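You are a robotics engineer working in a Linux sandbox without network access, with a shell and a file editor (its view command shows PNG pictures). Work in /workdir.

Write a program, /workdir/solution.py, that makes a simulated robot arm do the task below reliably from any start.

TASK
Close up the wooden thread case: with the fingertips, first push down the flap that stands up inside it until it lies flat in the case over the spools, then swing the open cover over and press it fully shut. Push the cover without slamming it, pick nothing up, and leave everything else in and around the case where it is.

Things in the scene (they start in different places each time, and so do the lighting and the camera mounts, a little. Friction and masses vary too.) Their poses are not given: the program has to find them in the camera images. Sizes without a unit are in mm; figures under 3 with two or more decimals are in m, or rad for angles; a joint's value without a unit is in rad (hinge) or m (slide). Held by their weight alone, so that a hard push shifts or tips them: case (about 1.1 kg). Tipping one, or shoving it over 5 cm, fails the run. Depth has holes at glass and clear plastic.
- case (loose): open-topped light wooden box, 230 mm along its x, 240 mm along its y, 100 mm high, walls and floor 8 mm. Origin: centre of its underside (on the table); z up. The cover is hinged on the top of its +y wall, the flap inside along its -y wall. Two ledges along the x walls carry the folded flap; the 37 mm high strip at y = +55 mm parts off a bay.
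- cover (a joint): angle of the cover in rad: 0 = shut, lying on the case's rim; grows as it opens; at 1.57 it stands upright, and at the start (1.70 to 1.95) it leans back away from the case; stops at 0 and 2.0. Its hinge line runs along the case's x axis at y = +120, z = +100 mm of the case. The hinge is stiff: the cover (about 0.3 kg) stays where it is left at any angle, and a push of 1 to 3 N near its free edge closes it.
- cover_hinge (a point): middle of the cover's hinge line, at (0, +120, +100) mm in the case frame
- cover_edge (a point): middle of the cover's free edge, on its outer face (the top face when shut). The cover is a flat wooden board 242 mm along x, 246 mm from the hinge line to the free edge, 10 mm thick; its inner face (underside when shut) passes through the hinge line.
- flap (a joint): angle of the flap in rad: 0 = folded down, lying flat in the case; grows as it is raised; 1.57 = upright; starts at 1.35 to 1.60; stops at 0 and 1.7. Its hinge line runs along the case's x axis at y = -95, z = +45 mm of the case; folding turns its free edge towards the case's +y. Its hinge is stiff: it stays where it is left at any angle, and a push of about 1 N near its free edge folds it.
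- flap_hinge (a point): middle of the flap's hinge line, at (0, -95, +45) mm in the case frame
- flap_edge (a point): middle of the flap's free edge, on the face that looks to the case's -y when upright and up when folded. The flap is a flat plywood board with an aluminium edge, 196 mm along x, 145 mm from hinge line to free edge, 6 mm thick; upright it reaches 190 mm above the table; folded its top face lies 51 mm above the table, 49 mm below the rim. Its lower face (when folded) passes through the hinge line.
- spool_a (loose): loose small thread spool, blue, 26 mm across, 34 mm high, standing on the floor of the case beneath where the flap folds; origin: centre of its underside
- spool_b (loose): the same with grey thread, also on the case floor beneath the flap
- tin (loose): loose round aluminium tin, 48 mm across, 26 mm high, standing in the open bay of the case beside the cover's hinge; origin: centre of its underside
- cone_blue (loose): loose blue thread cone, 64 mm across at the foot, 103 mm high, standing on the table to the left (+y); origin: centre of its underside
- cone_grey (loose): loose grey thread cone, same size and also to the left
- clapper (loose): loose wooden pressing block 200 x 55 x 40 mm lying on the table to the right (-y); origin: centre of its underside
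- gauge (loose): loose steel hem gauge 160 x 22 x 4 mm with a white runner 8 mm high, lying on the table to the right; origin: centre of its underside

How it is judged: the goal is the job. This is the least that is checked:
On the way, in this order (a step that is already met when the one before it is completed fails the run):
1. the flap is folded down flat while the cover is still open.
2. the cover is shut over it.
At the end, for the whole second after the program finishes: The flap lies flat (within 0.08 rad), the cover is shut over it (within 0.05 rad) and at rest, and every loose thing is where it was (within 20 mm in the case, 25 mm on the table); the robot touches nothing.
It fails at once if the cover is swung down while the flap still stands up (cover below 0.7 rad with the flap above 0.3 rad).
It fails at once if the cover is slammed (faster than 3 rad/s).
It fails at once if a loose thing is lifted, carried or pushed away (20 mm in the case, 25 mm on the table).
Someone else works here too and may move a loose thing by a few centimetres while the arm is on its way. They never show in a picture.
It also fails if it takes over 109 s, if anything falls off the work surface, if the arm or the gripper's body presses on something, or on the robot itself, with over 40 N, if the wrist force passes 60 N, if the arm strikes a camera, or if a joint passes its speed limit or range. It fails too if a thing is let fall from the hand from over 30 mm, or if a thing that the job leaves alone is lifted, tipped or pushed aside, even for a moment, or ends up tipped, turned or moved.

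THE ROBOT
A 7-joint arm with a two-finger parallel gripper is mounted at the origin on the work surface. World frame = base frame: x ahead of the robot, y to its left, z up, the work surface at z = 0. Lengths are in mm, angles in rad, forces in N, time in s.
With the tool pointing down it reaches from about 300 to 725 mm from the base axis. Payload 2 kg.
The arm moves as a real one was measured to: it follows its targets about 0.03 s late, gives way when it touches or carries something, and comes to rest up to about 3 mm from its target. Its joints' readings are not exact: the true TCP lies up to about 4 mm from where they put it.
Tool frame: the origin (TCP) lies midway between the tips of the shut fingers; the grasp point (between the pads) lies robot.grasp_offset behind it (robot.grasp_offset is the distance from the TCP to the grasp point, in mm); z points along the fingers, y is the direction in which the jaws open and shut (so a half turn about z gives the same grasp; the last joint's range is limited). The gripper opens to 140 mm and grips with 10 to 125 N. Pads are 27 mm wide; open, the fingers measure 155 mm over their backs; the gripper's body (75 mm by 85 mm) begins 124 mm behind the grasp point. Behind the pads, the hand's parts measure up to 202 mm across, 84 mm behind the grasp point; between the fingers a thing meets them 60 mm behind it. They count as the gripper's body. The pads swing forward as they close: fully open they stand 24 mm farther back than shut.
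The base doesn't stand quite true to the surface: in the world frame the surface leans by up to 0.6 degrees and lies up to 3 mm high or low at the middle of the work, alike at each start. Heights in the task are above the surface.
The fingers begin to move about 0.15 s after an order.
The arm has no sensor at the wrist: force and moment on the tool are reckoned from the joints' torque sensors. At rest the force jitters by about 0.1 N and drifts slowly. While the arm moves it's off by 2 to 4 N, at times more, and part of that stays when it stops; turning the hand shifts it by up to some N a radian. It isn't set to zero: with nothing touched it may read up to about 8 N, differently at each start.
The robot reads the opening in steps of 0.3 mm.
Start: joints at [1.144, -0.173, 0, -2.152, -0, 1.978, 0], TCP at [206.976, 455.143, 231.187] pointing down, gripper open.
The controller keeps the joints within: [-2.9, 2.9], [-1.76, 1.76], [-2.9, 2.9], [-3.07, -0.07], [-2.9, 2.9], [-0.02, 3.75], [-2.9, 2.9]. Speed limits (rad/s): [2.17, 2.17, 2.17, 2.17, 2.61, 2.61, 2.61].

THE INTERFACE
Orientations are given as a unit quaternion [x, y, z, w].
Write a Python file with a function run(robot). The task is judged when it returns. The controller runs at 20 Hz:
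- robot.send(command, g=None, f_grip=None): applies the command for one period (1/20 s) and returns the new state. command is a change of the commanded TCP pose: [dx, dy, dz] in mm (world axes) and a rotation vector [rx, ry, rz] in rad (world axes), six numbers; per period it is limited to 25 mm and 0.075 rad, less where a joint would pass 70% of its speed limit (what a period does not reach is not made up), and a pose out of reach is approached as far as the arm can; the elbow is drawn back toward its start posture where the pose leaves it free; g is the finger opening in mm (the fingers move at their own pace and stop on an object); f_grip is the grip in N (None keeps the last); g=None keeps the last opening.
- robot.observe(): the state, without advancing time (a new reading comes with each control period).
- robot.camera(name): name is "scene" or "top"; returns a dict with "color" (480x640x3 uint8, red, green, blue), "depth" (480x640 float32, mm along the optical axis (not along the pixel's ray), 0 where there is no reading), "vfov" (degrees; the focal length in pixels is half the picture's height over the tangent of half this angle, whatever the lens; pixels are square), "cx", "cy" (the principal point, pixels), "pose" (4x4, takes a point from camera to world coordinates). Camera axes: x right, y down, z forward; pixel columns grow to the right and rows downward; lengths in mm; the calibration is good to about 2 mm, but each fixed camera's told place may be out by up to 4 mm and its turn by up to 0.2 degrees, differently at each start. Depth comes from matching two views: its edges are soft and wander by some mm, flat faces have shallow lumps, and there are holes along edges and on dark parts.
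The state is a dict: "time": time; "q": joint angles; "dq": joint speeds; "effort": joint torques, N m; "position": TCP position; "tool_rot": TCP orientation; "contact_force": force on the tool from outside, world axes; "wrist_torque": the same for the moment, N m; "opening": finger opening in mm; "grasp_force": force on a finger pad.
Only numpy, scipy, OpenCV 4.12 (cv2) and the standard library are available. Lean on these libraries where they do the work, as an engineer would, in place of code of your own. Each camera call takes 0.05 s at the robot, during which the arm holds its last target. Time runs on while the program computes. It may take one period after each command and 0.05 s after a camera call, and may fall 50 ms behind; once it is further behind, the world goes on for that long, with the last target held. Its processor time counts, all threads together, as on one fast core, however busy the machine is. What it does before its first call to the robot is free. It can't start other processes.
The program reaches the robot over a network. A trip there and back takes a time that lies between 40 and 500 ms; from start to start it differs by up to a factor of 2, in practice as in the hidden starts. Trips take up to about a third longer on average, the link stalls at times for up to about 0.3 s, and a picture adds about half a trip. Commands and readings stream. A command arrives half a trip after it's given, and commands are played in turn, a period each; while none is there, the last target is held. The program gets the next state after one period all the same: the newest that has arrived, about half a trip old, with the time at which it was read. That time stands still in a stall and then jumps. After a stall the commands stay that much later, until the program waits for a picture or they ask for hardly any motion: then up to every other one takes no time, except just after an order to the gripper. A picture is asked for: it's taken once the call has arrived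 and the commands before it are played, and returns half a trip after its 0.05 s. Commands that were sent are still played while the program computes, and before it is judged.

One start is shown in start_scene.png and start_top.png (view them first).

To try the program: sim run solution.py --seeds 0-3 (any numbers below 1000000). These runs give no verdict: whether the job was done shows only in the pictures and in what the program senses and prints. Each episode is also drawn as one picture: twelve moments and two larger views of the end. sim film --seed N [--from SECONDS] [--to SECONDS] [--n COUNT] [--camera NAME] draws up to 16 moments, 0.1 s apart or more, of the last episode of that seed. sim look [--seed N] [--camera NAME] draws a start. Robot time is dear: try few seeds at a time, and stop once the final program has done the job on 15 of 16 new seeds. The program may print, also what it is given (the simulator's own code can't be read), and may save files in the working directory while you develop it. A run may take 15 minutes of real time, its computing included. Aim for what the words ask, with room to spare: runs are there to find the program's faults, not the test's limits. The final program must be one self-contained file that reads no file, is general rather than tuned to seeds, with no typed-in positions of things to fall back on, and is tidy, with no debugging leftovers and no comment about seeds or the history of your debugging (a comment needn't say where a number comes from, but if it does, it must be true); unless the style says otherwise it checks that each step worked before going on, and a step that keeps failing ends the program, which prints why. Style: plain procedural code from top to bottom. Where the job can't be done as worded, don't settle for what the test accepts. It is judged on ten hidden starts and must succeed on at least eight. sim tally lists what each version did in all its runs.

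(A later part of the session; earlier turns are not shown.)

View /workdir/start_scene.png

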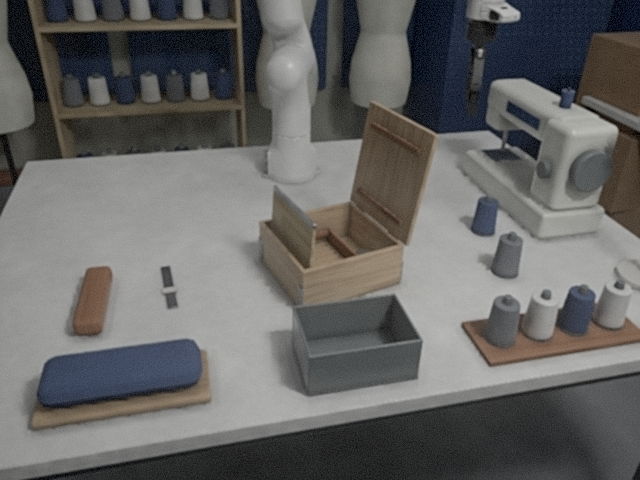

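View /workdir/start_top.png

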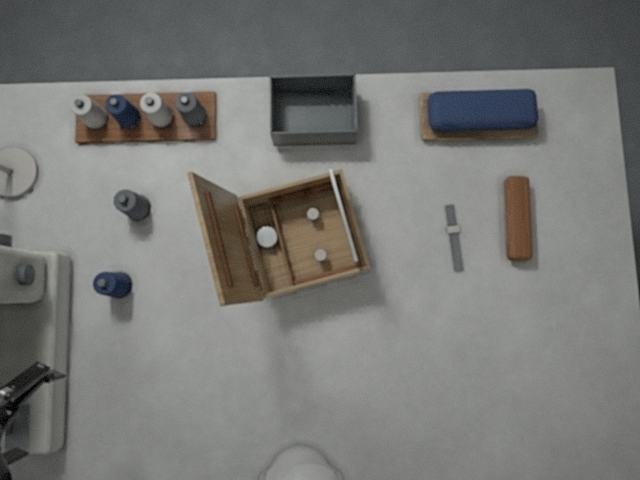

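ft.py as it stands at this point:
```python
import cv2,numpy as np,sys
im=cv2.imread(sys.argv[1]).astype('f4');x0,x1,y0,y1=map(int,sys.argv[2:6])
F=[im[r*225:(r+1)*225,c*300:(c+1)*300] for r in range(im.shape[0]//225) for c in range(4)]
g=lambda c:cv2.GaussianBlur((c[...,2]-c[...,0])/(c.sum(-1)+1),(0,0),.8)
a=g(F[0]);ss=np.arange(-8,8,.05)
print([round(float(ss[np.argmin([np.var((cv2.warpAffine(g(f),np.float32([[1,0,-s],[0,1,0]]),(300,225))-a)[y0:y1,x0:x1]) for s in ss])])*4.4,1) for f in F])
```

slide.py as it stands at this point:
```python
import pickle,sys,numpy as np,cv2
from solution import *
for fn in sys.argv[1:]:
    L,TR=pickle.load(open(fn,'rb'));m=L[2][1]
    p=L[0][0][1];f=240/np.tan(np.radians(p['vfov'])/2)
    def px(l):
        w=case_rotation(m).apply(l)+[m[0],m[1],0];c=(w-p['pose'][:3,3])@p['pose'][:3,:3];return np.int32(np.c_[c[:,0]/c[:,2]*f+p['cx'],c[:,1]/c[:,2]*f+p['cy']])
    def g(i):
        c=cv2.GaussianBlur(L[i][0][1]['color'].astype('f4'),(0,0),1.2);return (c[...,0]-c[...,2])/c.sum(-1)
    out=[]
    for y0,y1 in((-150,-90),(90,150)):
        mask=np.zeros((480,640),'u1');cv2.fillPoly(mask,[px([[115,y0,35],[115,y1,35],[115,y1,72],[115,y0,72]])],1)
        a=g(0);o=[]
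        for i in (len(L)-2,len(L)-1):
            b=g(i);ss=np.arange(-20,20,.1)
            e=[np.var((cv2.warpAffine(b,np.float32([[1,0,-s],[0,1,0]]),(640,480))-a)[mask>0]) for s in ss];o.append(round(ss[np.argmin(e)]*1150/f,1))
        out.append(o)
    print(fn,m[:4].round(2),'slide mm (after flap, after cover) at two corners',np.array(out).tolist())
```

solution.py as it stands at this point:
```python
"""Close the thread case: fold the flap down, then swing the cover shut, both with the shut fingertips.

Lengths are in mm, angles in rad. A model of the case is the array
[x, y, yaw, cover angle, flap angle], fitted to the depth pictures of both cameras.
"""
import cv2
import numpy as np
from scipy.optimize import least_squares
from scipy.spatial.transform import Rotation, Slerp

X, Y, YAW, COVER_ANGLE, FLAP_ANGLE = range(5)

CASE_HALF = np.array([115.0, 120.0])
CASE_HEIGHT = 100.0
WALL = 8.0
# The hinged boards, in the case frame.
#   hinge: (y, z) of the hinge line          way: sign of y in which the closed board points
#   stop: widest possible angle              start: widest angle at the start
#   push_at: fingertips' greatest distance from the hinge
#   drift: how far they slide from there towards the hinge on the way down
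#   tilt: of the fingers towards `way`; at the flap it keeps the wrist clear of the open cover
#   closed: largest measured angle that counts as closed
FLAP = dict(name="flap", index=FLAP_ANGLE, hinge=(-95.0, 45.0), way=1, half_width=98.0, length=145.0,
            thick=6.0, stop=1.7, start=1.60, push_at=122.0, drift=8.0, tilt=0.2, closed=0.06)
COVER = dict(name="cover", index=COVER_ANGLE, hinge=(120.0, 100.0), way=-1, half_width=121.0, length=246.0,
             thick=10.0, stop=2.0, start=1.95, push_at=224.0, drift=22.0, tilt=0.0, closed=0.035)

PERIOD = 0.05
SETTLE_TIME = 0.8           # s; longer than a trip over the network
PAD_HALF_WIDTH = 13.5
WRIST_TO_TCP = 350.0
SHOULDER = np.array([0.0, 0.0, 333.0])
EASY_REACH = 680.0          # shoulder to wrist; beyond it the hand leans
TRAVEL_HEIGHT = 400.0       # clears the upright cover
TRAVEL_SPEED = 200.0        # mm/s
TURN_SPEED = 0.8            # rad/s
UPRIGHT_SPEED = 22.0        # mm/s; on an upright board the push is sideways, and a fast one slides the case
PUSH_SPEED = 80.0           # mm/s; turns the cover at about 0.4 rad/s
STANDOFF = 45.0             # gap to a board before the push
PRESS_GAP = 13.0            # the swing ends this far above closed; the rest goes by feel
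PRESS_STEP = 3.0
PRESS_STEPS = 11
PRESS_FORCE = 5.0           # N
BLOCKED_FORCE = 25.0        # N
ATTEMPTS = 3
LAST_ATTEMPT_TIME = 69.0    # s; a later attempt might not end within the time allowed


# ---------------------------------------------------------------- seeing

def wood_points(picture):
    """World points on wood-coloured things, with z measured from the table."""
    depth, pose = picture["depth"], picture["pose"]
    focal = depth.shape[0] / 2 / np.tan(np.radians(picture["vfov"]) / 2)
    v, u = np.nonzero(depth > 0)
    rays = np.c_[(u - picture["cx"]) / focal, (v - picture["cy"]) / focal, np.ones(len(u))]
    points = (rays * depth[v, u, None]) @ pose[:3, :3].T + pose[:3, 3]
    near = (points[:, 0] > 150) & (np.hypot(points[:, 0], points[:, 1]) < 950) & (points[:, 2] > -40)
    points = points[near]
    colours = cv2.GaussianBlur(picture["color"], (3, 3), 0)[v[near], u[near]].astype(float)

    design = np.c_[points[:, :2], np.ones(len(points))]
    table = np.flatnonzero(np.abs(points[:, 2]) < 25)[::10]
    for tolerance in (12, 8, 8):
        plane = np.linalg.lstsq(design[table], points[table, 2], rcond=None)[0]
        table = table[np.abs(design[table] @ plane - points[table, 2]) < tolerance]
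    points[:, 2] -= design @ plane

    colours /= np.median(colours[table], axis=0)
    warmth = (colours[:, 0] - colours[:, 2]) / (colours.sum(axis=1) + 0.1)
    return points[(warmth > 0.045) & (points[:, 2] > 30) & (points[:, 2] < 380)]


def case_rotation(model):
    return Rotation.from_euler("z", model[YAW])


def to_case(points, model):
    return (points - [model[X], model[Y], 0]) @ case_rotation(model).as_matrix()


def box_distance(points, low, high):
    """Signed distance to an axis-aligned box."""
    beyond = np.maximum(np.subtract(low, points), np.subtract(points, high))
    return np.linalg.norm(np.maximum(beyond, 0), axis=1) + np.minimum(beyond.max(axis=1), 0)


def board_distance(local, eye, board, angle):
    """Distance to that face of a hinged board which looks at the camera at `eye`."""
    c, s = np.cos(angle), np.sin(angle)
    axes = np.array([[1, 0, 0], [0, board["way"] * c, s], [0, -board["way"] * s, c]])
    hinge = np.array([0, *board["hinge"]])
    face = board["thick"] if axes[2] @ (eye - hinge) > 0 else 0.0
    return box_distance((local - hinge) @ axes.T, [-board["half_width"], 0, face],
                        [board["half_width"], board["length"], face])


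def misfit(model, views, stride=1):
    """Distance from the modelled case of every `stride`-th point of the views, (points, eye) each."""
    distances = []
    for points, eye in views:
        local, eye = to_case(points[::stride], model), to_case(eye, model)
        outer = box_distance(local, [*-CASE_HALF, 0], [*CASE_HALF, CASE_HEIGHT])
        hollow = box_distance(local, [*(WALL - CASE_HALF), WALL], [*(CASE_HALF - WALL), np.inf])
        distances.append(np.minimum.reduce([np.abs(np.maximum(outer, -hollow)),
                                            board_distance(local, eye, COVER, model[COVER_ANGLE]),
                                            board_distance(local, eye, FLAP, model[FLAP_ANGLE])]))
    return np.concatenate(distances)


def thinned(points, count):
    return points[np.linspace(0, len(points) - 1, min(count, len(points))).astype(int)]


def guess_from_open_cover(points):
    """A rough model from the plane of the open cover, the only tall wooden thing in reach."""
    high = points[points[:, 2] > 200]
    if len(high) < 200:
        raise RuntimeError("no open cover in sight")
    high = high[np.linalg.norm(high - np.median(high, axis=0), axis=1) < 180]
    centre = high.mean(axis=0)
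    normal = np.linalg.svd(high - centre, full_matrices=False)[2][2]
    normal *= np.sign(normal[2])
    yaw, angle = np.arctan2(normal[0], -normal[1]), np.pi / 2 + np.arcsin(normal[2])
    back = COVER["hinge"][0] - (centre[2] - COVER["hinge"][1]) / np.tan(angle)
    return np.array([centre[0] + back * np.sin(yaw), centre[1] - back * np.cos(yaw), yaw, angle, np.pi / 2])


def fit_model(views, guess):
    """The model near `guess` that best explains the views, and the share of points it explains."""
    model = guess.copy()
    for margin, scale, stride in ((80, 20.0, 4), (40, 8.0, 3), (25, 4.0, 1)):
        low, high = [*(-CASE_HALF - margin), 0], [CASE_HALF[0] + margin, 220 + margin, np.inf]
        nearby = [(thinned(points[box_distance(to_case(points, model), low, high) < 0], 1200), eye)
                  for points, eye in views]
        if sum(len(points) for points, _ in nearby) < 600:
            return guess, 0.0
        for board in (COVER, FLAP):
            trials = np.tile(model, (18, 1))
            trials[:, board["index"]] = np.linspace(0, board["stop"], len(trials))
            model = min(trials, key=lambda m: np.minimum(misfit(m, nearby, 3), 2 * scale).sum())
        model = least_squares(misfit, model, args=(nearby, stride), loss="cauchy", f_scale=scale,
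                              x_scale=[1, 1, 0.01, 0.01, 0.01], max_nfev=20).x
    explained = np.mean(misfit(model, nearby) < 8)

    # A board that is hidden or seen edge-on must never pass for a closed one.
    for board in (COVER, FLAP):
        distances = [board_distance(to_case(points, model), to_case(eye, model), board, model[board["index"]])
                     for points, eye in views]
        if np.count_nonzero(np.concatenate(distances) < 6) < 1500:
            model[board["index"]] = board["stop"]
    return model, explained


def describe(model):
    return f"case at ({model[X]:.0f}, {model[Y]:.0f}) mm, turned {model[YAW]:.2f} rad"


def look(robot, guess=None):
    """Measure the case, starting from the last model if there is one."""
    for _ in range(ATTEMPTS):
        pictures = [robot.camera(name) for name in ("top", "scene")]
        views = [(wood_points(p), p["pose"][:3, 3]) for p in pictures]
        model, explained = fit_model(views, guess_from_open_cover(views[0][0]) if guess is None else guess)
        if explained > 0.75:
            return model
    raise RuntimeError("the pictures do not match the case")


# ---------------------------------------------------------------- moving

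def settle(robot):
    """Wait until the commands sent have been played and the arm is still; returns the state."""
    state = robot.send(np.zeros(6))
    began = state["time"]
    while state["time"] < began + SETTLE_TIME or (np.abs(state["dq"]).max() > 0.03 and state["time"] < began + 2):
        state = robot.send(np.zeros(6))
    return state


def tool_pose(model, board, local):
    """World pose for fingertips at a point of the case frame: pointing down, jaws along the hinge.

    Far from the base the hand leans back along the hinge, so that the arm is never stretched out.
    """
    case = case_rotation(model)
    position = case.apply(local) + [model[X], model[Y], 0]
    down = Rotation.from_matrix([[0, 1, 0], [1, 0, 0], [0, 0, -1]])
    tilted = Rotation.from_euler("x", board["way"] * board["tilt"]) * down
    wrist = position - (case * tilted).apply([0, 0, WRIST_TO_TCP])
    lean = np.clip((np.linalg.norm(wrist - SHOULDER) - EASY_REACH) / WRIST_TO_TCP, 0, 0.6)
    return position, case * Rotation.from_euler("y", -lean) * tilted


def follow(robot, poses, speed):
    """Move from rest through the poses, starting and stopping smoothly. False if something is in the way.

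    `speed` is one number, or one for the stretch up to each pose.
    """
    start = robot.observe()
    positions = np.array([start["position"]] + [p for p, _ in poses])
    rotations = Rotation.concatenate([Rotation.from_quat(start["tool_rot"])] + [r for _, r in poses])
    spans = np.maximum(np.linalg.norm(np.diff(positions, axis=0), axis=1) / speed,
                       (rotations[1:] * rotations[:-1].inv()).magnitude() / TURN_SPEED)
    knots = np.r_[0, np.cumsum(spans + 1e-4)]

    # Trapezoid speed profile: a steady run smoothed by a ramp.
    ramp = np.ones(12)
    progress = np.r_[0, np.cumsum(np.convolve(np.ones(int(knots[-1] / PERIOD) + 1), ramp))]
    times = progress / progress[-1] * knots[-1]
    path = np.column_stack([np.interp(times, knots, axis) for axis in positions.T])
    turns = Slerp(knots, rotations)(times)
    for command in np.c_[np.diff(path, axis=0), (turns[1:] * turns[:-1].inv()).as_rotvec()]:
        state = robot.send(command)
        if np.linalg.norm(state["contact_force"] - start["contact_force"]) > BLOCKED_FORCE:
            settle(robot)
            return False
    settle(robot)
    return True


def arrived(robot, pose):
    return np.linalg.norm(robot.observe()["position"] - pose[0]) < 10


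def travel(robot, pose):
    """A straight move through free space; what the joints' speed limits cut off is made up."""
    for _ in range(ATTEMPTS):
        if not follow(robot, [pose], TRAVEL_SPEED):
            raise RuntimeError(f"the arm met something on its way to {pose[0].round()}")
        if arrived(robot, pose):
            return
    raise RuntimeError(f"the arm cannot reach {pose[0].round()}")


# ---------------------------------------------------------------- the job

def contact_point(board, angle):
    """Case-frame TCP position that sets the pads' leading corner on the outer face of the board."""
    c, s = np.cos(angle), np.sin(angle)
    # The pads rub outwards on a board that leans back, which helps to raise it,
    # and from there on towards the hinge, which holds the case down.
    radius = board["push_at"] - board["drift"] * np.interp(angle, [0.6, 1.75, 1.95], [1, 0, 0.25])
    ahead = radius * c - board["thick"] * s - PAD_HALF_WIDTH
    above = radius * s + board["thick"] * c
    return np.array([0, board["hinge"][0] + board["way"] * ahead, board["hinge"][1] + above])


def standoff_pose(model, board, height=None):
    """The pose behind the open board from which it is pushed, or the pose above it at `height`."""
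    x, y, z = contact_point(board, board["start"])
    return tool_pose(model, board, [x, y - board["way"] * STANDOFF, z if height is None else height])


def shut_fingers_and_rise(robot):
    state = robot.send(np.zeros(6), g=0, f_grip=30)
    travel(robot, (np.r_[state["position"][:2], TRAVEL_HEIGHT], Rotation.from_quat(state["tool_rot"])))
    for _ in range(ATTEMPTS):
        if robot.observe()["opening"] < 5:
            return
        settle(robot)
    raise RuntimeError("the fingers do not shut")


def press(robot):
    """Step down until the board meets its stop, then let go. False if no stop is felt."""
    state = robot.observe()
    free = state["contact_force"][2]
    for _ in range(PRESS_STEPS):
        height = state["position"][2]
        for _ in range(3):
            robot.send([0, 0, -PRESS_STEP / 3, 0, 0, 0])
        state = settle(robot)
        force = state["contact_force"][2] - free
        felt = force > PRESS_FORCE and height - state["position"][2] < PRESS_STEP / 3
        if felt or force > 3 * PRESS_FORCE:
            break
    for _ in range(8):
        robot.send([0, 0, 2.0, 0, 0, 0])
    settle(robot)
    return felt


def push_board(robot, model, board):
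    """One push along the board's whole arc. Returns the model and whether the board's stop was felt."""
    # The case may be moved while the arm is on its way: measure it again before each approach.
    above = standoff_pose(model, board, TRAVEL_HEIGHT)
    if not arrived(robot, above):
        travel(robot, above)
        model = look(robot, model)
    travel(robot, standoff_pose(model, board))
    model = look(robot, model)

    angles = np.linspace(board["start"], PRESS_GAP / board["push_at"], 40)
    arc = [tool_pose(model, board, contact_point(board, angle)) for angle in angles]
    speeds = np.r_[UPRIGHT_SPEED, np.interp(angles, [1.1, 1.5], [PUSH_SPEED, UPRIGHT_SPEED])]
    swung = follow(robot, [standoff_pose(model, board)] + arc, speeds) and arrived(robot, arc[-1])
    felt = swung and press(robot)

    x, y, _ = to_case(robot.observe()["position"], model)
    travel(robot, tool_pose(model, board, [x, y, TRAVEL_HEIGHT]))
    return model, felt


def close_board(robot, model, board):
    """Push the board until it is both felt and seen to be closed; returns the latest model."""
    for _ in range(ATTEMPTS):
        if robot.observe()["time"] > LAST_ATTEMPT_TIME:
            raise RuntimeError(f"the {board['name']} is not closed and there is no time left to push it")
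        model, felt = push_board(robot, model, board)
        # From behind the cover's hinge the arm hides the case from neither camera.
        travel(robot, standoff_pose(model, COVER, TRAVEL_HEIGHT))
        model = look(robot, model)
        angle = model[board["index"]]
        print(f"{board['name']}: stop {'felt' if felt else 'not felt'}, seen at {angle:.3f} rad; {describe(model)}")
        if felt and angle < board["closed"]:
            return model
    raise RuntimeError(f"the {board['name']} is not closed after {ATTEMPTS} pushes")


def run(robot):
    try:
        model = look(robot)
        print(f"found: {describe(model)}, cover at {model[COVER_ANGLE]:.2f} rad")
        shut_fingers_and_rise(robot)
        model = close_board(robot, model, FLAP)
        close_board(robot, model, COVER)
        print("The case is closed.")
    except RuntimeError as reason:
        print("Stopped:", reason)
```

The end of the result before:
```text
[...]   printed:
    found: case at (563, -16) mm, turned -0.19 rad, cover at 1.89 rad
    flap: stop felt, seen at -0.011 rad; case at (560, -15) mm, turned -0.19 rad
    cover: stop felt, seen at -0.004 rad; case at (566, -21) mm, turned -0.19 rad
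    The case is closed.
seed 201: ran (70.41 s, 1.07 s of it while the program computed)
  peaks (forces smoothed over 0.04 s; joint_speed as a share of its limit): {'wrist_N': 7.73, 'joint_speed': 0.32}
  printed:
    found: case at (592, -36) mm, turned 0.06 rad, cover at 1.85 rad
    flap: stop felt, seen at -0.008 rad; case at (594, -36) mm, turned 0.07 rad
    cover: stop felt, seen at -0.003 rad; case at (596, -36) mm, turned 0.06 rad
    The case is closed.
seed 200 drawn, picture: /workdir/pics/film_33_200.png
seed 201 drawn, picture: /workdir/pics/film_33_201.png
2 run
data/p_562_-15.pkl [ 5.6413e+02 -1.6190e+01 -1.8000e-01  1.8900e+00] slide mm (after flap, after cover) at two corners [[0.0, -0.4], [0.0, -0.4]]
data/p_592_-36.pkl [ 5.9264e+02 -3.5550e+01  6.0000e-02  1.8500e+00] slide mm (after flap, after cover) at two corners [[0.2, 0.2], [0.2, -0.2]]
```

```bash
cd /workdir; sed -i 's/LAST_ATTEMPT_TIME = 69.0/LAST_ATTEMPT_TIME = 72.0/' solution.py; sim run solution.py --seeds 300-307 | grep -v -e drawn -e printed
```

```text
seed 300: ran (72.23 s, 1.0 s of it while the program computed)
  peaks (forces smoothed over 0.04 s; joint_speed as a share of its limit): {'wrist_N': 9.88, 'joint_speed': 0.28}
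    found: case at (576, -35) mm, turned -0.15 rad, cover at 1.73 rad
    flap: stop felt, seen at -0.007 rad; case at (576, -35) mm, turned -0.16 rad
    cover: stop felt, seen at -0.006 rad; case at (577, -35) mm, turned -0.17 rad
    The case is closed.
seed 301: ran (71.48 s, 1.19 s of it while the program computed)
  peaks (forces smoothed over 0.04 s; joint_speed as a share of its limit): {'wrist_N': 10.03, 'joint_speed': 0.47}
    found: case at (550, -92) mm, turned 0.28 rad, cover at 1.77 rad
    flap: stop felt, seen at -0.008 rad; case at (549, -86) mm, turned 0.27 rad
    cover: stop felt, seen at -0.004 rad; case at (557, -104) mm, turned 0.27 rad
    The case is closed.
seed 302: ran (70.39 s, 1.02 s of it while the program computed)
  peaks (forces smoothed over 0.04 s; joint_speed as a share of its limit): {'wrist_N': 8.3, 'joint_speed': 0.29}
    found: case at (578, -8) mm, turned 0.04 rad, cover at 1.86 rad
    flap: stop felt, seen at -0.011 rad; case at (578, -8) mm, turned 0.04 rad
    cover: stop felt, seen at -0.004 rad; case at (578, -10) mm, turned 0.03 rad
    The case is closed.
seed 303: ran (71.86 s, 1.07 s of it while the program computed)
  peaks (forces smoothed over 0.04 s; joint_speed as a share of its limit): {'wrist_N': 9.88, 'joint_speed': 0.3}
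    found: case at (538, -55) mm, turned -0.14 rad, cover at 1.78 rad
    flap: stop felt, seen at -0.002 rad; case at (537, -56) mm, turned -0.14 rad
    cover: stop felt, seen at -0.003 rad; case at (537, -60) mm, turned -0.15 rad
    The case is closed.
seed 304: ran (70.64 s, 1.08 s of it while the program computed)
  peaks (forces smoothed over 0.04 s; joint_speed as a share of its limit): {'wrist_N': 8.73, 'joint_speed': 0.29}
    found: case at (562, 23) mm, turned 0.08 rad, cover at 1.73 rad
    flap: stop felt, seen at 0.001 rad; case at (561, 23) mm, turned 0.08 rad
    cover: stop felt, seen at -0.000 rad; case at (562, 19) mm, turned 0.08 rad
    The case is closed.
seed 305: ran (70.24 s, 1.11 s of it while the program computed)
  peaks (forces smoothed over 0.04 s; joint_speed as a share of its limit): {'wrist_N': 9.94, 'joint_speed': 0.29}
    found: case at (574, -8) mm, turned 0.02 rad, cover at 1.74 rad
    flap: stop felt, seen at -0.002 rad; case at (574, -8) mm, turned 0.03 rad
    cover: stop felt, seen at -0.002 rad; case at (577, -9) mm, turned 0.03 rad
    The case is closed.
seed 306: ran (71.5 s, 0.97 s of it while the program computed)
  peaks (forces smoothed over 0.04 s; joint_speed as a share of its limit): {'wrist_N': 7.99, 'joint_speed': 0.39}
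    found: case at (526, -74) mm, turned 0.21 rad, cover at 1.78 rad
    flap: stop felt, seen at -0.008 rad; case at (525, -75) mm, turned 0.21 rad
    cover: stop felt, seen at -0.003 rad; case at (526, -77) mm, turned 0.22 rad
    The case is closed.
seed 307: ran (69.62 s, 1.08 s of it while the program computed)
  peaks (forces smoothed over 0.04 s; joint_speed as a share of its limit): {'wrist_N': 8.25, 'joint_speed': 0.35}
    found: case at (562, -9) mm, turned 0.25 rad, cover at 1.93 rad
    flap: stop felt, seen at -0.012 rad; case at (561, -9) mm, turned 0.26 rad
    cover: stop felt, seen at -0.007 rad; case at (564, -14) mm, turned 0.28 rad
    The case is closed.
8 run
```

```bash
cd /workdir; sim film --seed 301 --from 43 --to 55 --n 16 --camera scene; ls -t pics | head -3
```

```text
picture: /workdir/pics/part_3_301.png
part_3_301.png
film_41_307.png
film_41_306.png
```

View /workdir/pics/part_3_301.png

View /workdir/pics/film_41_301.png

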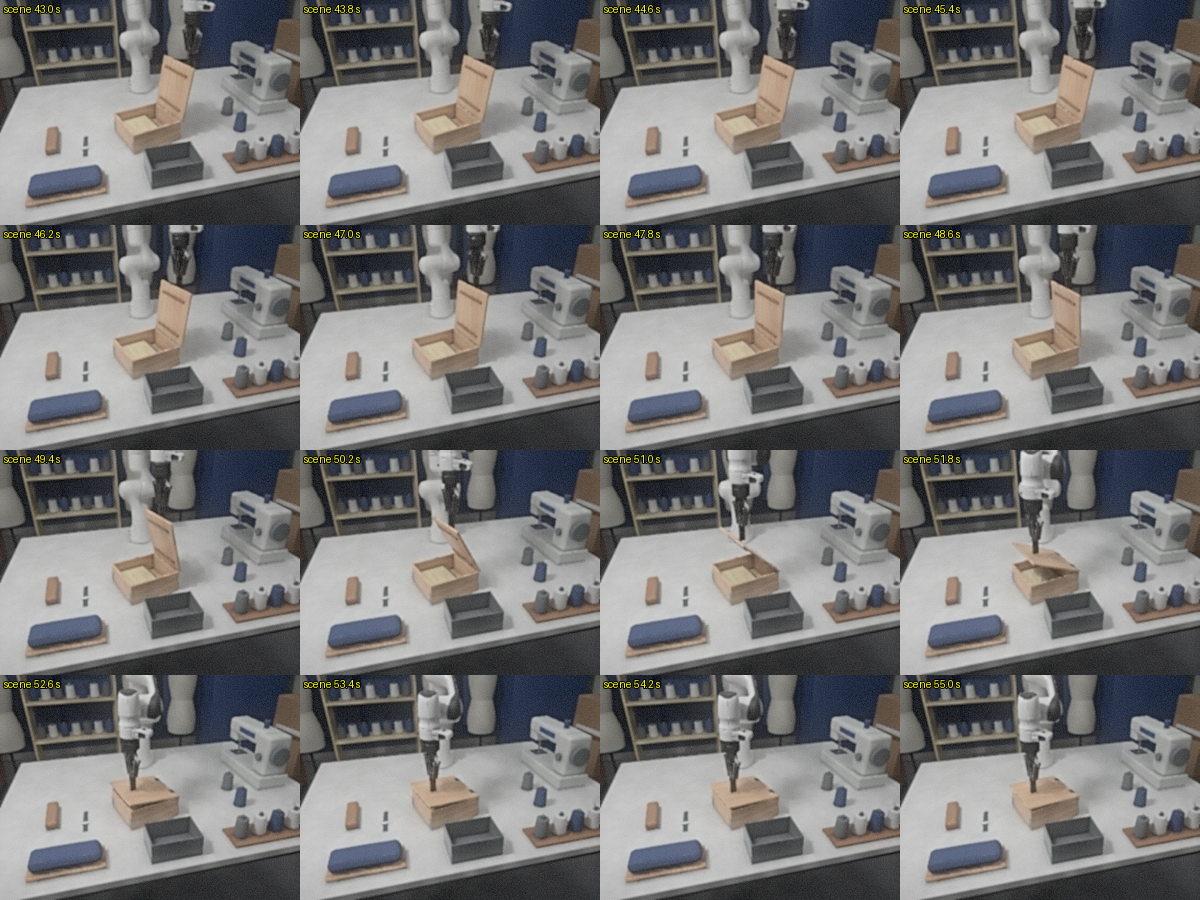

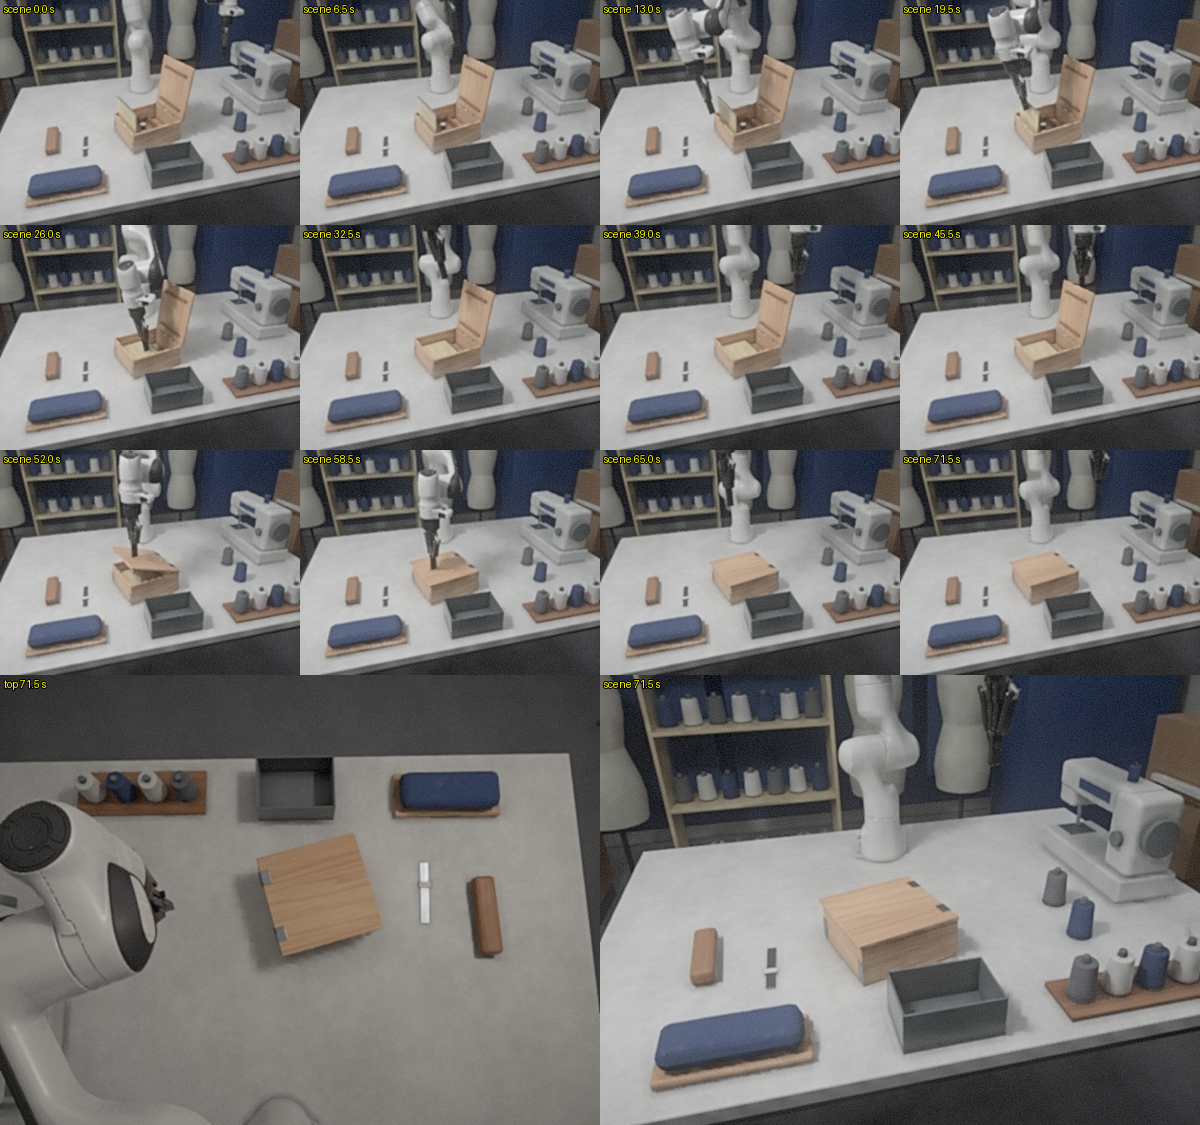

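```bash
cd /workdir; python3 ft.py pics/part_3_301.png 107 124 124 138;  python3 ft.py pics/part_3_301.png 172 188 128 138; sim film --seed 301 --from 44.6 --to 47.6 --n 16 --camera scene;python3 ft.py pics/part_4_301.png 107 124 124 138
```

```text
[-0.0, -0.0, -0.0, -0.0, -4.6, -10.3, -10.1, -10.3, -10.3, -10.3, -10.6, -10.6, -10.6, -10.6, -10.6, -10.6]
[-0.0, -0.0, -0.0, -0.0, -4.2, -9.2, -9.2, -9.2, -9.5, -9.5, -9.5, -9.5, -9.5, -9.5, -9.5, -9.5]
picture: /workdir/pics/part_4_301.png
[-0.0, -0.0, -0.0, -0.0, -0.0, -0.2, -1.3, -3.1, -4.6, -6.6, -8.6, -9.9, -10.3, -10.3, -10.3, -10.3]
```

```bash
cd /workdir; mk(){ sed -e "s/r=np.interp(a,[^;]*;/r=np.interp(a,$2,$3);/" -e "s/pc.pkl/$1.pkl/" -e "s/20)\],30)/40)],$4)/" -e "/for i in range(0,len(T)/d" pc.py > $1.py; sim run $1.py --seeds $5 | grep peaks; python3 slide.py data/$1.pkl; }
mk pd "[0.6,1.65,1.95]" "[203,225,216]" 22 301
mk pe "[0.6,1.55,1.95]" "[204,226,214]" 22 301
```

```text
  peaks (forces smoothed over 0.04 s; joint_speed as a share of its limit): {'wrist_N': 3.12, 'joint_speed': 0.29}
data/pd.pkl [ 5.504e+02 -9.232e+01  2.800e-01  1.770e+00] slide mm (after flap, after cover) at two corners [[0.0, 0.0], [0.0, -0.2]]
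  peaks (forces smoothed over 0.04 s; joint_speed as a share of its limit): {'wrist_N': 3.11, 'joint_speed': 0.29}
data/pe.pkl [ 5.504e+02 -9.232e+01  2.800e-01  1.770e+00] slide mm (after flap, after cover) at two corners [[0.0, -8.8], [0.0, -6.8]]
```

```bash
cd /workdir; sed -i 's/\[0.6, 1.75, 1.95\], \[1, 0, 0.25\]/[0.6, 1.65, 1.95], [1, 0, 0.4]/; s/push_at=224.0/push_at=225.0/' solution.py; grep -n "1.65\|push_at=" solution.py
sim run pd.py --seeds 201 | grep peaks; python3 slide.py data/pd.pkl
```

```text
24:            thick=6.0, stop=1.7, start=1.60, push_at=122.0, drift=8.0, tilt=0.2, closed=0.06)
26:             thick=10.0, stop=2.0, start=1.95, push_at=225.0, drift=22.0, tilt=0.0, closed=0.035)
243:    radius = board["push_at"] - board["drift"] * np.interp(angle, [0.6, 1.65, 1.95], [1, 0, 0.4])
  peaks (forces smoothed over 0.04 s; joint_speed as a share of its limit): {'wrist_N': 3.23, 'joint_speed': 0.24}
data/pd.pkl [ 5.9207e+02 -3.6180e+01  6.0000e-02  1.8500e+00] slide mm (after flap, after cover) at two corners [[0.0, 0.2], [0.0, -0.4]]
```

```bash
cd /workdir; sim run solution.py --seeds 400-415 | grep -v -e printed | tee final.log | grep -v drawn
```

```text
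seed 400: ran (71.31 s, 1.22 s of it while the program computed)
  peaks (forces smoothed over 0.04 s; joint_speed as a share of its limit): {'wrist_N': 8.5, 'joint_speed': 0.29}
    found: case at (537, -21) mm, turned -0.06 rad, cover at 1.92 rad
    flap: stop felt, seen at -0.007 rad; case at (532, -19) mm, turned -0.06 rad
    cover: stop felt, seen at -0.004 rad; case at (535, -24) mm, turned -0.11 rad
    The case is closed.
seed 401: ran (69.81 s, 0.88 s of it while the program computed)
  peaks (forces smoothed over 0.04 s; joint_speed as a share of its limit): {'wrist_N': 7.86, 'joint_speed': 0.4}
    found: case at (570, -61) mm, turned 0.21 rad, cover at 1.93 rad
    flap: stop felt, seen at -0.018 rad; case at (571, -61) mm, turned 0.22 rad
    cover: stop felt, seen at -0.003 rad; case at (574, -69) mm, turned 0.24 rad
    The case is closed.
seed 402: ran (71.56 s, 0.86 s of it while the program computed)
  peaks (forces smoothed over 0.04 s; joint_speed as a share of its limit): {'wrist_N': 10.69, 'joint_speed': 0.27}
    found: case at (540, 17) mm, turned -0.12 rad, cover at 1.78 rad
    flap: stop felt, seen at -0.012 rad; case at (540, 17) mm, turned -0.12 rad
    cover: stop felt, seen at -0.003 rad; case at (540, 13) mm, turned -0.10 rad
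    The case is closed.
seed 403: ran (69.98 s, 1.36 s of it while the program computed)
  peaks (forces smoothed over 0.04 s; joint_speed as a share of its limit): {'wrist_N': 8.97, 'joint_speed': 0.32}
    found: case at (535, 24) mm, turned 0.24 rad, cover at 1.94 rad
    flap: stop felt, seen at -0.004 rad; case at (535, 26) mm, turned 0.24 rad
    cover: stop felt, seen at -0.002 rad; case at (538, 21) mm, turned 0.21 rad
    The case is closed.
seed 404: ran (69.38 s, 0.95 s of it while the program computed)
  peaks (forces smoothed over 0.04 s; joint_speed as a share of its limit): {'wrist_N': 9.18, 'joint_speed': 0.32}
    found: case at (544, -47) mm, turned 0.03 rad, cover at 1.86 rad
    flap: stop felt, seen at -0.003 rad; case at (544, -49) mm, turned 0.03 rad
    cover: stop felt, seen at -0.003 rad; case at (544, -50) mm, turned 0.03 rad
    The case is closed.
seed 405: ran (71.72 s, 1.06 s of it while the program computed)
  peaks (forces smoothed over 0.04 s; joint_speed as a share of its limit): {'wrist_N': 9.51, 'joint_speed': 0.46}
    found: case at (584, -91) mm, turned 0.23 rad, cover at 1.82 rad
    flap: stop felt, seen at -0.012 rad; case at (584, -90) mm, turned 0.23 rad
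    cover: stop felt, seen at -0.005 rad; case at (586, -92) mm, turned 0.26 rad
    The case is closed.
seed 406: ran (72.48 s, 0.88 s of it while the program computed)
  peaks (forces smoothed over 0.04 s; joint_speed as a share of its limit): {'wrist_N': 8.99, 'joint_speed': 0.36}
    found: case at (532, -111) mm, turned -0.00 rad, cover at 1.88 rad
    flap: stop felt, seen at -0.003 rad; case at (533, -110) mm, turned 0.00 rad
    cover: stop felt, seen at -0.001 rad; case at (533, -115) mm, turned -0.01 rad
    The case is closed.
seed 407: ran (70.28 s, 1.07 s of it while the program computed)
  peaks (forces smoothed over 0.04 s; joint_speed as a share of its limit): {'wrist_N': 9.32, 'joint_speed': 0.34}
    found: case at (533, -83) mm, turned -0.00 rad, cover at 1.81 rad
    flap: stop felt, seen at -0.006 rad; case at (534, -82) mm, turned -0.00 rad
    cover: stop felt, seen at -0.007 rad; case at (534, -82) mm, turned 0.01 rad
    The case is closed.
seed 408: ran (72.71 s, 1.08 s of it while the program computed)
  peaks (forces smoothed over 0.04 s; joint_speed as a share of its limit): {'wrist_N': 9.01, 'joint_speed': 0.3}
    found: case at (563, -88) mm, turned -0.27 rad, cover at 1.93 rad
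    flap: stop felt, seen at -0.013 rad; case at (564, -86) mm, turned -0.27 rad
    cover: stop felt, seen at -0.004 rad; case at (562, -86) mm, turned -0.31 rad
    The case is closed.
seed 409: ran (63.71 s, 1.45 s of it while the program computed)
  peaks (forces smoothed over 0.04 s; joint_speed as a share of its limit): {'wrist_N': 39.35, 'joint_speed': 0.4}
    found: case at (543, -64) mm, turned 0.22 rad, cover at 1.87 rad
    flap: stop felt, seen at -0.010 rad; case at (544, -65) mm, turned 0.22 rad
    Stopped: the pictures do not match the case
seed 410: ran (68.63 s, 0.99 s of it while the program computed)
  peaks (forces smoothed over 0.04 s; joint_speed as a share of its limit): {'wrist_N': 8.82, 'joint_speed': 0.27}
    found: case at (553, 25) mm, turned -0.03 rad, cover at 1.94 rad
    flap: stop felt, seen at -0.019 rad; case at (552, 23) mm, turned -0.03 rad
    cover: stop felt, seen at -0.005 rad; case at (554, 22) mm, turned -0.01 rad
    The case is closed.
seed 411: ran (70.78 s, 1.02 s of it while the program computed)
  peaks (forces smoothed over 0.04 s; joint_speed as a share of its limit): {'wrist_N': 9.12, 'joint_speed': 0.3}
    found: case at (526, 24) mm, turned 0.14 rad, cover at 1.81 rad
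    flap: stop felt, seen at -0.005 rad; case at (525, 24) mm, turned 0.15 rad
    cover: stop felt, seen at -0.005 rad; case at (526, 21) mm, turned 0.17 rad
    The case is closed.
seed 412: ran (71.06 s, 1.19 s of it while the program computed)
  peaks (forces smoothed over 0.04 s; joint_speed as a share of its limit): {'wrist_N': 13.66, 'joint_speed': 0.28}
    found: case at (566, -38) mm, turned -0.24 rad, cover at 1.84 rad
    flap: stop felt, seen at -0.019 rad; case at (562, -38) mm, turned -0.23 rad
    cover: stop felt, seen at -0.001 rad; case at (565, -45) mm, turned -0.26 rad
    The case is closed.
seed 413: ran (69.43 s, 1.07 s of it while the program computed)
  peaks (forces smoothed over 0.04 s; joint_speed as a share of its limit): {'wrist_N': 8.73, 'joint_speed': 0.28}
    found: case at (531, -46) mm, turned -0.25 rad, cover at 1.86 rad
    flap: stop felt, seen at -0.006 rad; case at (527, -44) mm, turned -0.26 rad
    cover: stop felt, seen at -0.006 rad; case at (527, -47) mm, turned -0.26 rad
    The case is closed.
seed 414: ran (70.28 s, 0.94 s of it while the program computed)
  peaks (forces smoothed over 0.04 s; joint_speed as a share of its limit): {'wrist_N': 8.1, 'joint_speed': 0.31}
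    found: case at (559, -37) mm, turned 0.00 rad, cover at 1.90 rad
    flap: stop felt, seen at -0.009 rad; case at (558, -38) mm, turned 0.01 rad
    cover: stop felt, seen at -0.006 rad; case at (562, -37) mm, turned -0.00 rad
    The case is closed.
seed 415: ran (70.26 s, 1.02 s of it while the program computed)
  peaks (forces smoothed over 0.04 s; joint_speed as a share of its limit): {'wrist_N': 8.28, 'joint_speed': 0.29}
    found: case at (578, -6) mm, turned 0.03 rad, cover at 1.75 rad
    flap: stop felt, seen at -0.013 rad; case at (578, -6) mm, turned 0.03 rad
    cover: stop felt, seen at -0.009 rad; case at (580, -9) mm, turned 0.03 rad
    The case is closed.
16 run
```

```bash
cd /workdir; cp $(ls -t pics/film_*_409.png | head -1) f409.png; sim film --seed 409 --from 43 --to 56 --n 16 --camera scene
```

View /workdir/f409.png

View /workdir/pics/part_5_409.png

```text
picture: /workdir/pics/part_5_409.png
```

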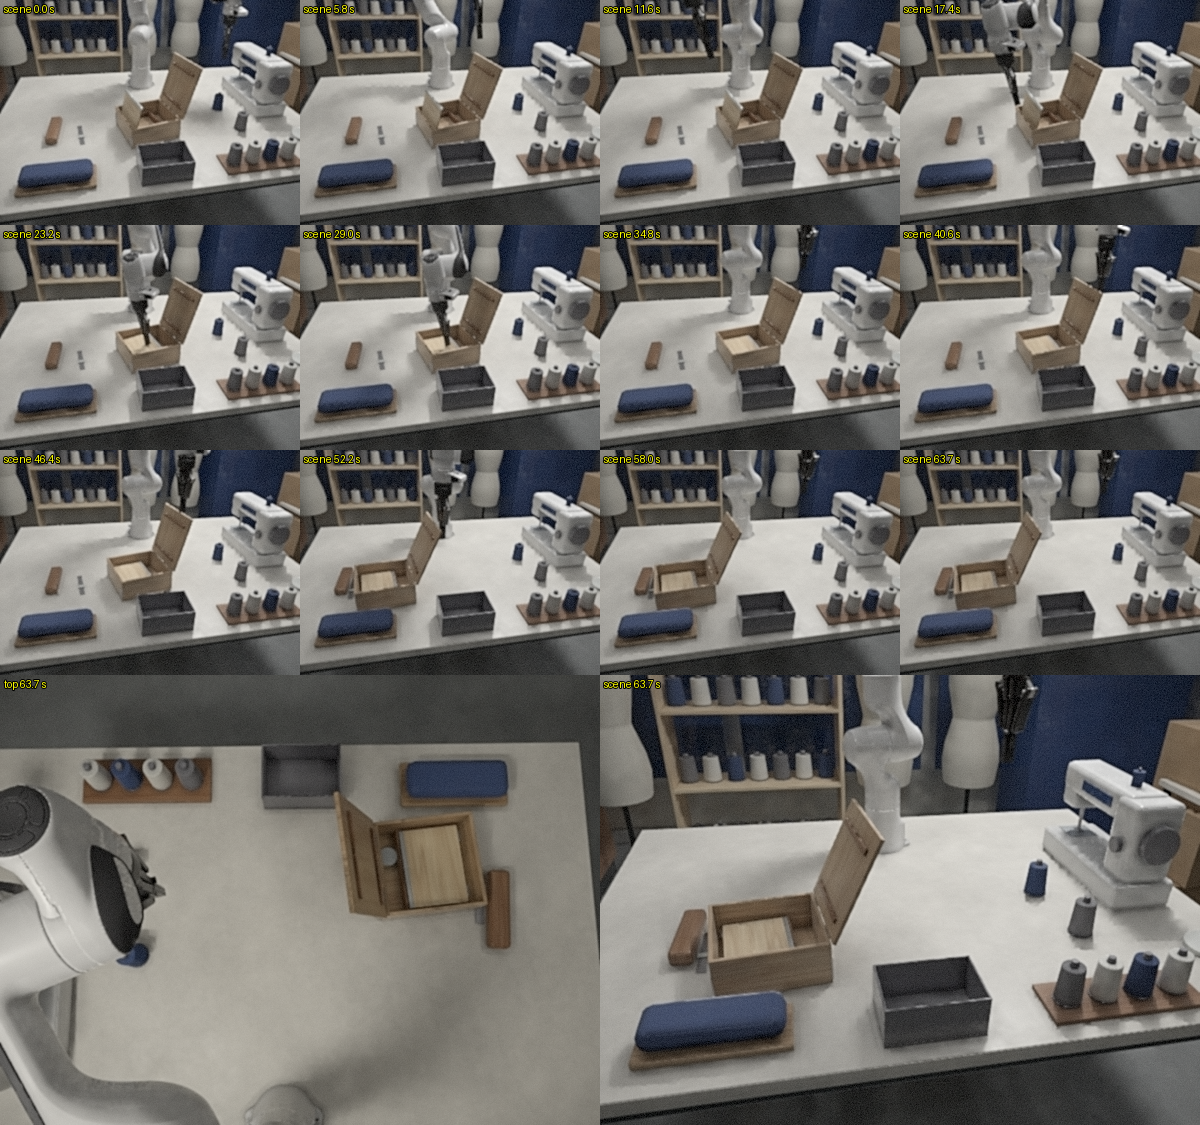

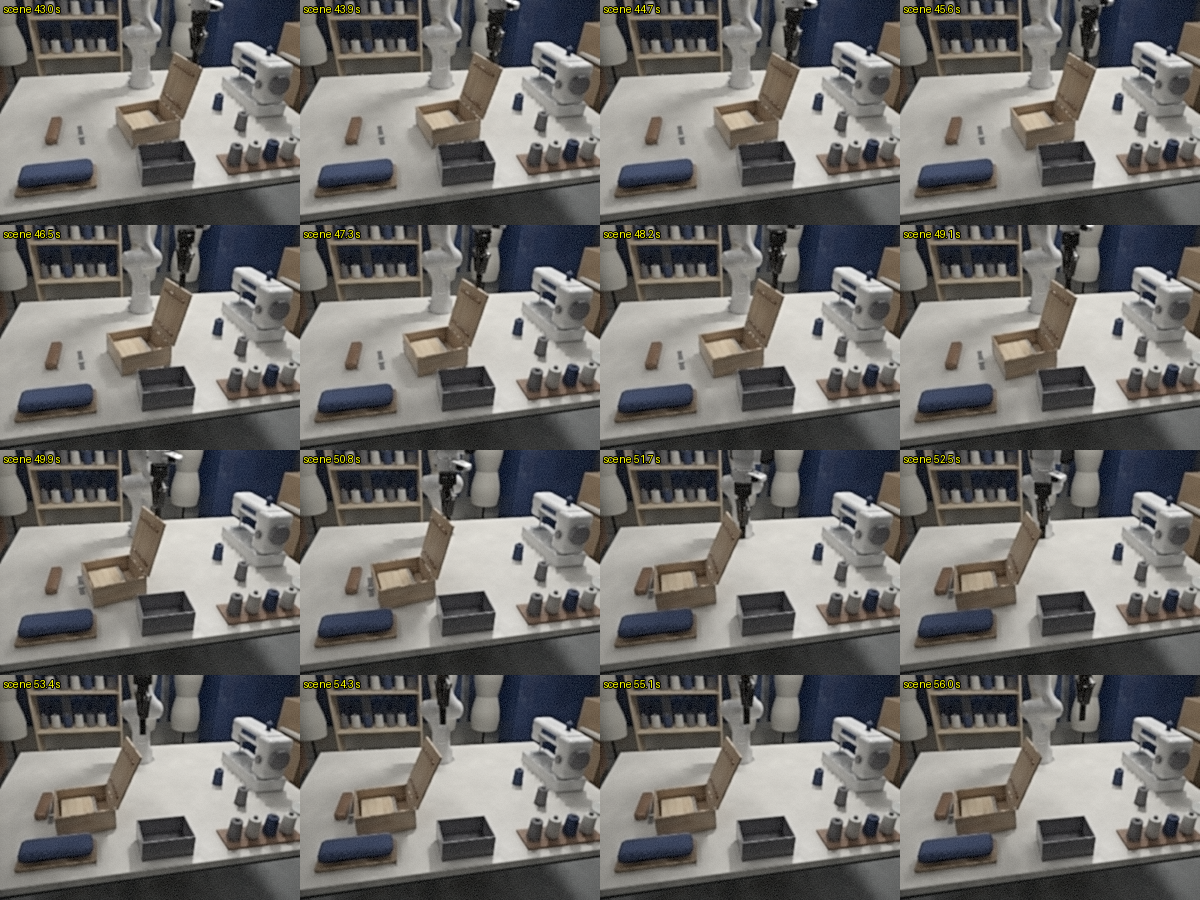

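```bash
cd /workdir; mk(){ cat > $1.py <<E
import pickle
exec(open('/workdir/solution.py').read().replace('def run(','def main('))
np.set_printoptions(suppress=True)
def run(robot):
    m=look(robot);shut_fingers_and_rise(robot);travel(robot,standoff_pose(m,COVER,400))
    travel(robot,tool_pose(m,COVER,contact_point(COVER,1.95)+[0,20,0]));p0=[robot.camera(n) for n in('top','scene')]
    follow(robot,[tool_pose(m,COVER,contact_point(COVER,1.95))],30)
    A=np.arange(1.95,1.45,-$2/225);P=[tool_pose(m,COVER,contact_point(COVER,a)) for a in A];T=[]
    for (p,r),(q,s) in zip(P,P[1:]):
        T.append(robot.send(np.r_[q-p,(s*r.inv()).as_rotvec()]))
        for _ in range($3): T.append(robot.send(np.zeros(6)))
    settle(robot)
    p1=[robot.camera(n) for n in('top','scene')]
    pickle.dump(([(p0,m)]*3+[(p1,m)],T),open('data/$1.pkl','wb'))
    print(m.round(2),look(robot,m).round(2))
    print([(round(t['time'],2),round(to_case(t['position'],m)[1],1)) for t in T[14:28]])
E
sim run $1.py --seeds $4 | grep -v -e drawn -e printed; python3 slide.py data/$1.pkl; }
mk qa 8 5 409
mk qb 4 3 409
```

```text
seed 409: ran (22.22 s, 0.28 s of it while the program computed)
  peaks (forces smoothed over 0.04 s; joint_speed as a share of its limit): {'wrist_N': 3.35, 'joint_speed': 0.29}
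    [543.33 -64.49   0.22   1.87   1.37] [542.78 -68.33   0.24   1.47   1.37]
    [(14.38, np.float64(212.3)), (14.43, np.float64(209.8)), (14.47, np.float64(209.4)), (14.52, np.float64(209.7)), (14.59, np.float64(209.8)), (14.64, np.float64(207.6)), (14.68, np.float64(205.7)), (14.72, np.float64(203.3)), (14.79, np.float64(202.6)), (14.82, np.float64(202.8)), (14.88, np.float64(202.9)), (14.94, np.float64(200.5)), (14.99, np.float64(197.5)), (15.03, np.float64(196.0))]
1 run
data/qa.pkl [ 5.4333e+02 -6.4490e+01  2.2000e-01  1.8700e+00] slide mm (after flap, after cover) at two corners [[0.0, -3.2], [0.0, -3.4]]
seed 409: ran (23.73 s, 0.38 s of it while the program computed)
  peaks (forces smoothed over 0.04 s; joint_speed as a share of its limit): {'wrist_N': 3.58, 'joint_speed': 0.29}
    [543.33 -64.49   0.22   1.87   1.37] [542.37 -65.41   0.23   1.46   1.36]
    [(14.38, np.float64(215.5)), (14.43, np.float64(214.6)), (14.47, np.float64(213.6)), (14.52, np.float64(213.7)), (14.59, np.float64(213.6)), (14.64, np.float64(212.9)), (14.68, np.float64(212.1)), (14.72, np.float64(211.0)), (14.79, np.float64(210.4)), (14.82, np.float64(209.9)), (14.88, np.float64(208.4)), (14.94, np.float64(207.3)), (14.99, np.float64(206.9)), (15.03, np.float64(206.4))]
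1 run
data/qb.pkl [ 5.4333e+02 -6.4490e+01  2.2000e-01  1.8700e+00] slide mm (after flap, after cover) at two corners [[0.0, 0.2], [0.0, 0.2]]
```

```bash
cd /workdir; sim run pd.py --seeds 409 | grep peaks; python3 - <<'E'
import pickle
from solution import *
np.set_printoptions(suppress=True,precision=2)
L,_=pickle.load(open('data/pd.pkl','rb'));m=L[0][1]
for dy in (0,-60,-120): print(m,fit_model([(wood_points(p),p['pose'][:3,3]) for p in L[-1][0]],m+[0,dy,0,0,0]))
E
for s in 301 201; do sim run qb.py --seeds $s | grep -e peaks -e "^ *\[[0-9]"; python3 slide.py data/qb.pkl; done
```

```text
  peaks (forces smoothed over 0.04 s; joint_speed as a share of its limit): {'wrist_N': 4.13, 'joint_speed': 0.29}
[543.33 -64.49   0.22   1.87   1.37] (array([ 568.66, -184.55,    0.22,    1.85,    1.38]), np.float64(0.9120833333333334))
[543.33 -64.49   0.22   1.87   1.37] (array([ 568.66, -184.55,    0.22,    1.85,    1.38]), np.float64(0.9120833333333334))
[543.33 -64.49   0.22   1.87   1.37] (array([ 568.66, -184.55,    0.22,    1.85,    1.38]), np.float64(0.9120833333333334))
  peaks (forces smoothed over 0.04 s; joint_speed as a share of its limit): {'wrist_N': 3.54, 'joint_speed': 0.3}
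    [550.4  -92.32   0.28   1.77   1.7 ] [550.13 -90.15   0.27   1.47   1.7 ]
data/qb.pkl [ 5.504e+02 -9.232e+01  2.800e-01  1.770e+00] slide mm (after flap, after cover) at two corners [[0.0, -7.6], [0.0, -5.8]]
  peaks (forces smoothed over 0.04 s; joint_speed as a share of its limit): {'wrist_N': 3.6, 'joint_speed': 0.24}
    [592.07 -36.18   0.06   1.85   1.7 ] [591.08 -35.22   0.05   1.45   1.7 ]
data/qb.pkl [ 5.9207e+02 -3.6180e+01  6.0000e-02  1.8500e+00] slide mm (after flap, after cover) at two corners [[0.0, 0.0], [0.0, 0.2]]
```

```bash
cd /workdir; for v in qa qb; do sed -e "s/^def run(robot):/cp0=contact_point\ndef contact_point(b,a): return cp0(b,a)+[-70,0,0]\ndef run(robot):/" -e "s/$v.pkl/${v}h.pkl/" $v.py > ${v}h.py; echo $v offcentre; sim run ${v}h.py --seeds 409 | grep -e peaks -e "^ *\[[0-9]"; python3 slide.py data/${v}h.pkl; done; echo qa 301; sim run qa.py --seeds 301 | grep -e peaks -e "^ *\[[0-9]"; python3 slide.py data/qa.pkl
```

```text
qa offcentre
  peaks (forces smoothed over 0.04 s; joint_speed as a share of its limit): {'wrist_N': 3.91, 'joint_speed': 0.29}
    [543.33 -64.49   0.22   1.87   1.37] [ 558.07 -100.78    0.33    1.65    1.35]
data/qah.pkl [ 5.4333e+02 -6.4490e+01  2.2000e-01  1.8700e+00] slide mm (after flap, after cover) at two corners [[0.0, -21.2], [0.0, -24.0]]
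qb offcentre
  peaks (forces smoothed over 0.04 s; joint_speed as a share of its limit): {'wrist_N': 4.14, 'joint_speed': 0.29}
    [543.33 -64.49   0.22   1.87   1.37] [ 580.17 -135.72    0.37    1.84    1.35]
data/qbh.pkl [ 5.4333e+02 -6.4490e+01  2.2000e-01  1.8700e+00] slide mm (after flap, after cover) at two corners [[0.0, -40.1], [0.0, -40.1]]
qa 301
  peaks (forces smoothed over 0.04 s; joint_speed as a share of its limit): {'wrist_N': 3.31, 'joint_speed': 0.3}
    [550.4  -92.32   0.28   1.77   1.7 ] [549.31 -89.4    0.29   1.45   1.7 ]
data/qa.pkl [ 5.504e+02 -9.232e+01  2.800e-01  1.770e+00] slide mm (after flap, after cover) at two corners [[0.0, -5.2], [0.0, -5.0]]
```

```bash
cd /workdir; sed -e "s#-8/225#-13/225#; s/range(5)/range(7)/; s/qa.pkl/qc.pkl/; s/1.95,1.45/1.95,1.42/" qa.py > qc.py;  sed -e "s#-8/225#-13/225#; s/range(5)/range(7)/; s/qah.pkl/qch.pkl/; s/1.95,1.45/1.95,1.42/" qah.py > qch.py
for a in "qch 409" "qc 409" "qc 301"; do set -- $a; echo $a; sim run $1.py --seeds $2 | grep -e peaks -e "^ *\[[0-9]"; python3 slide.py data/$1.pkl; done
```

```text
qch 409
  peaks (forces smoothed over 0.04 s; joint_speed as a share of its limit): {'wrist_N': 4.25, 'joint_speed': 0.29}
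    [543.33 -64.49   0.22   1.87   1.37] [549.99 -86.48   0.3    1.54   1.37]
data/qch.pkl [ 5.4333e+02 -6.4490e+01  2.2000e-01  1.8700e+00] slide mm (after flap, after cover) at two corners [[0.0, -12.4], [0.0, -15.2]]
qc 409
  peaks (forces smoothed over 0.04 s; joint_speed as a share of its limit): {'wrist_N': 4.07, 'joint_speed': 0.29}
    [543.33 -64.49   0.22   1.87   1.37] [543.26 -72.19   0.23   1.45   1.37]
data/qc.pkl [ 5.4333e+02 -6.4490e+01  2.2000e-01  1.8700e+00] slide mm (after flap, after cover) at two corners [[0.0, -6.8], [0.0, -6.2]]
qc 301
  peaks (forces smoothed over 0.04 s; joint_speed as a share of its limit): {'wrist_N': 3.92, 'joint_speed': 0.3}
    [550.4  -92.32   0.28   1.77   1.7 ] [547.91 -87.61   0.29   1.41   1.7 ]
data/qc.pkl [ 5.504e+02 -9.232e+01  2.800e-01  1.770e+00] slide mm (after flap, after cover) at two corners [[0.0, -4.0], [0.0, -4.2]]
```

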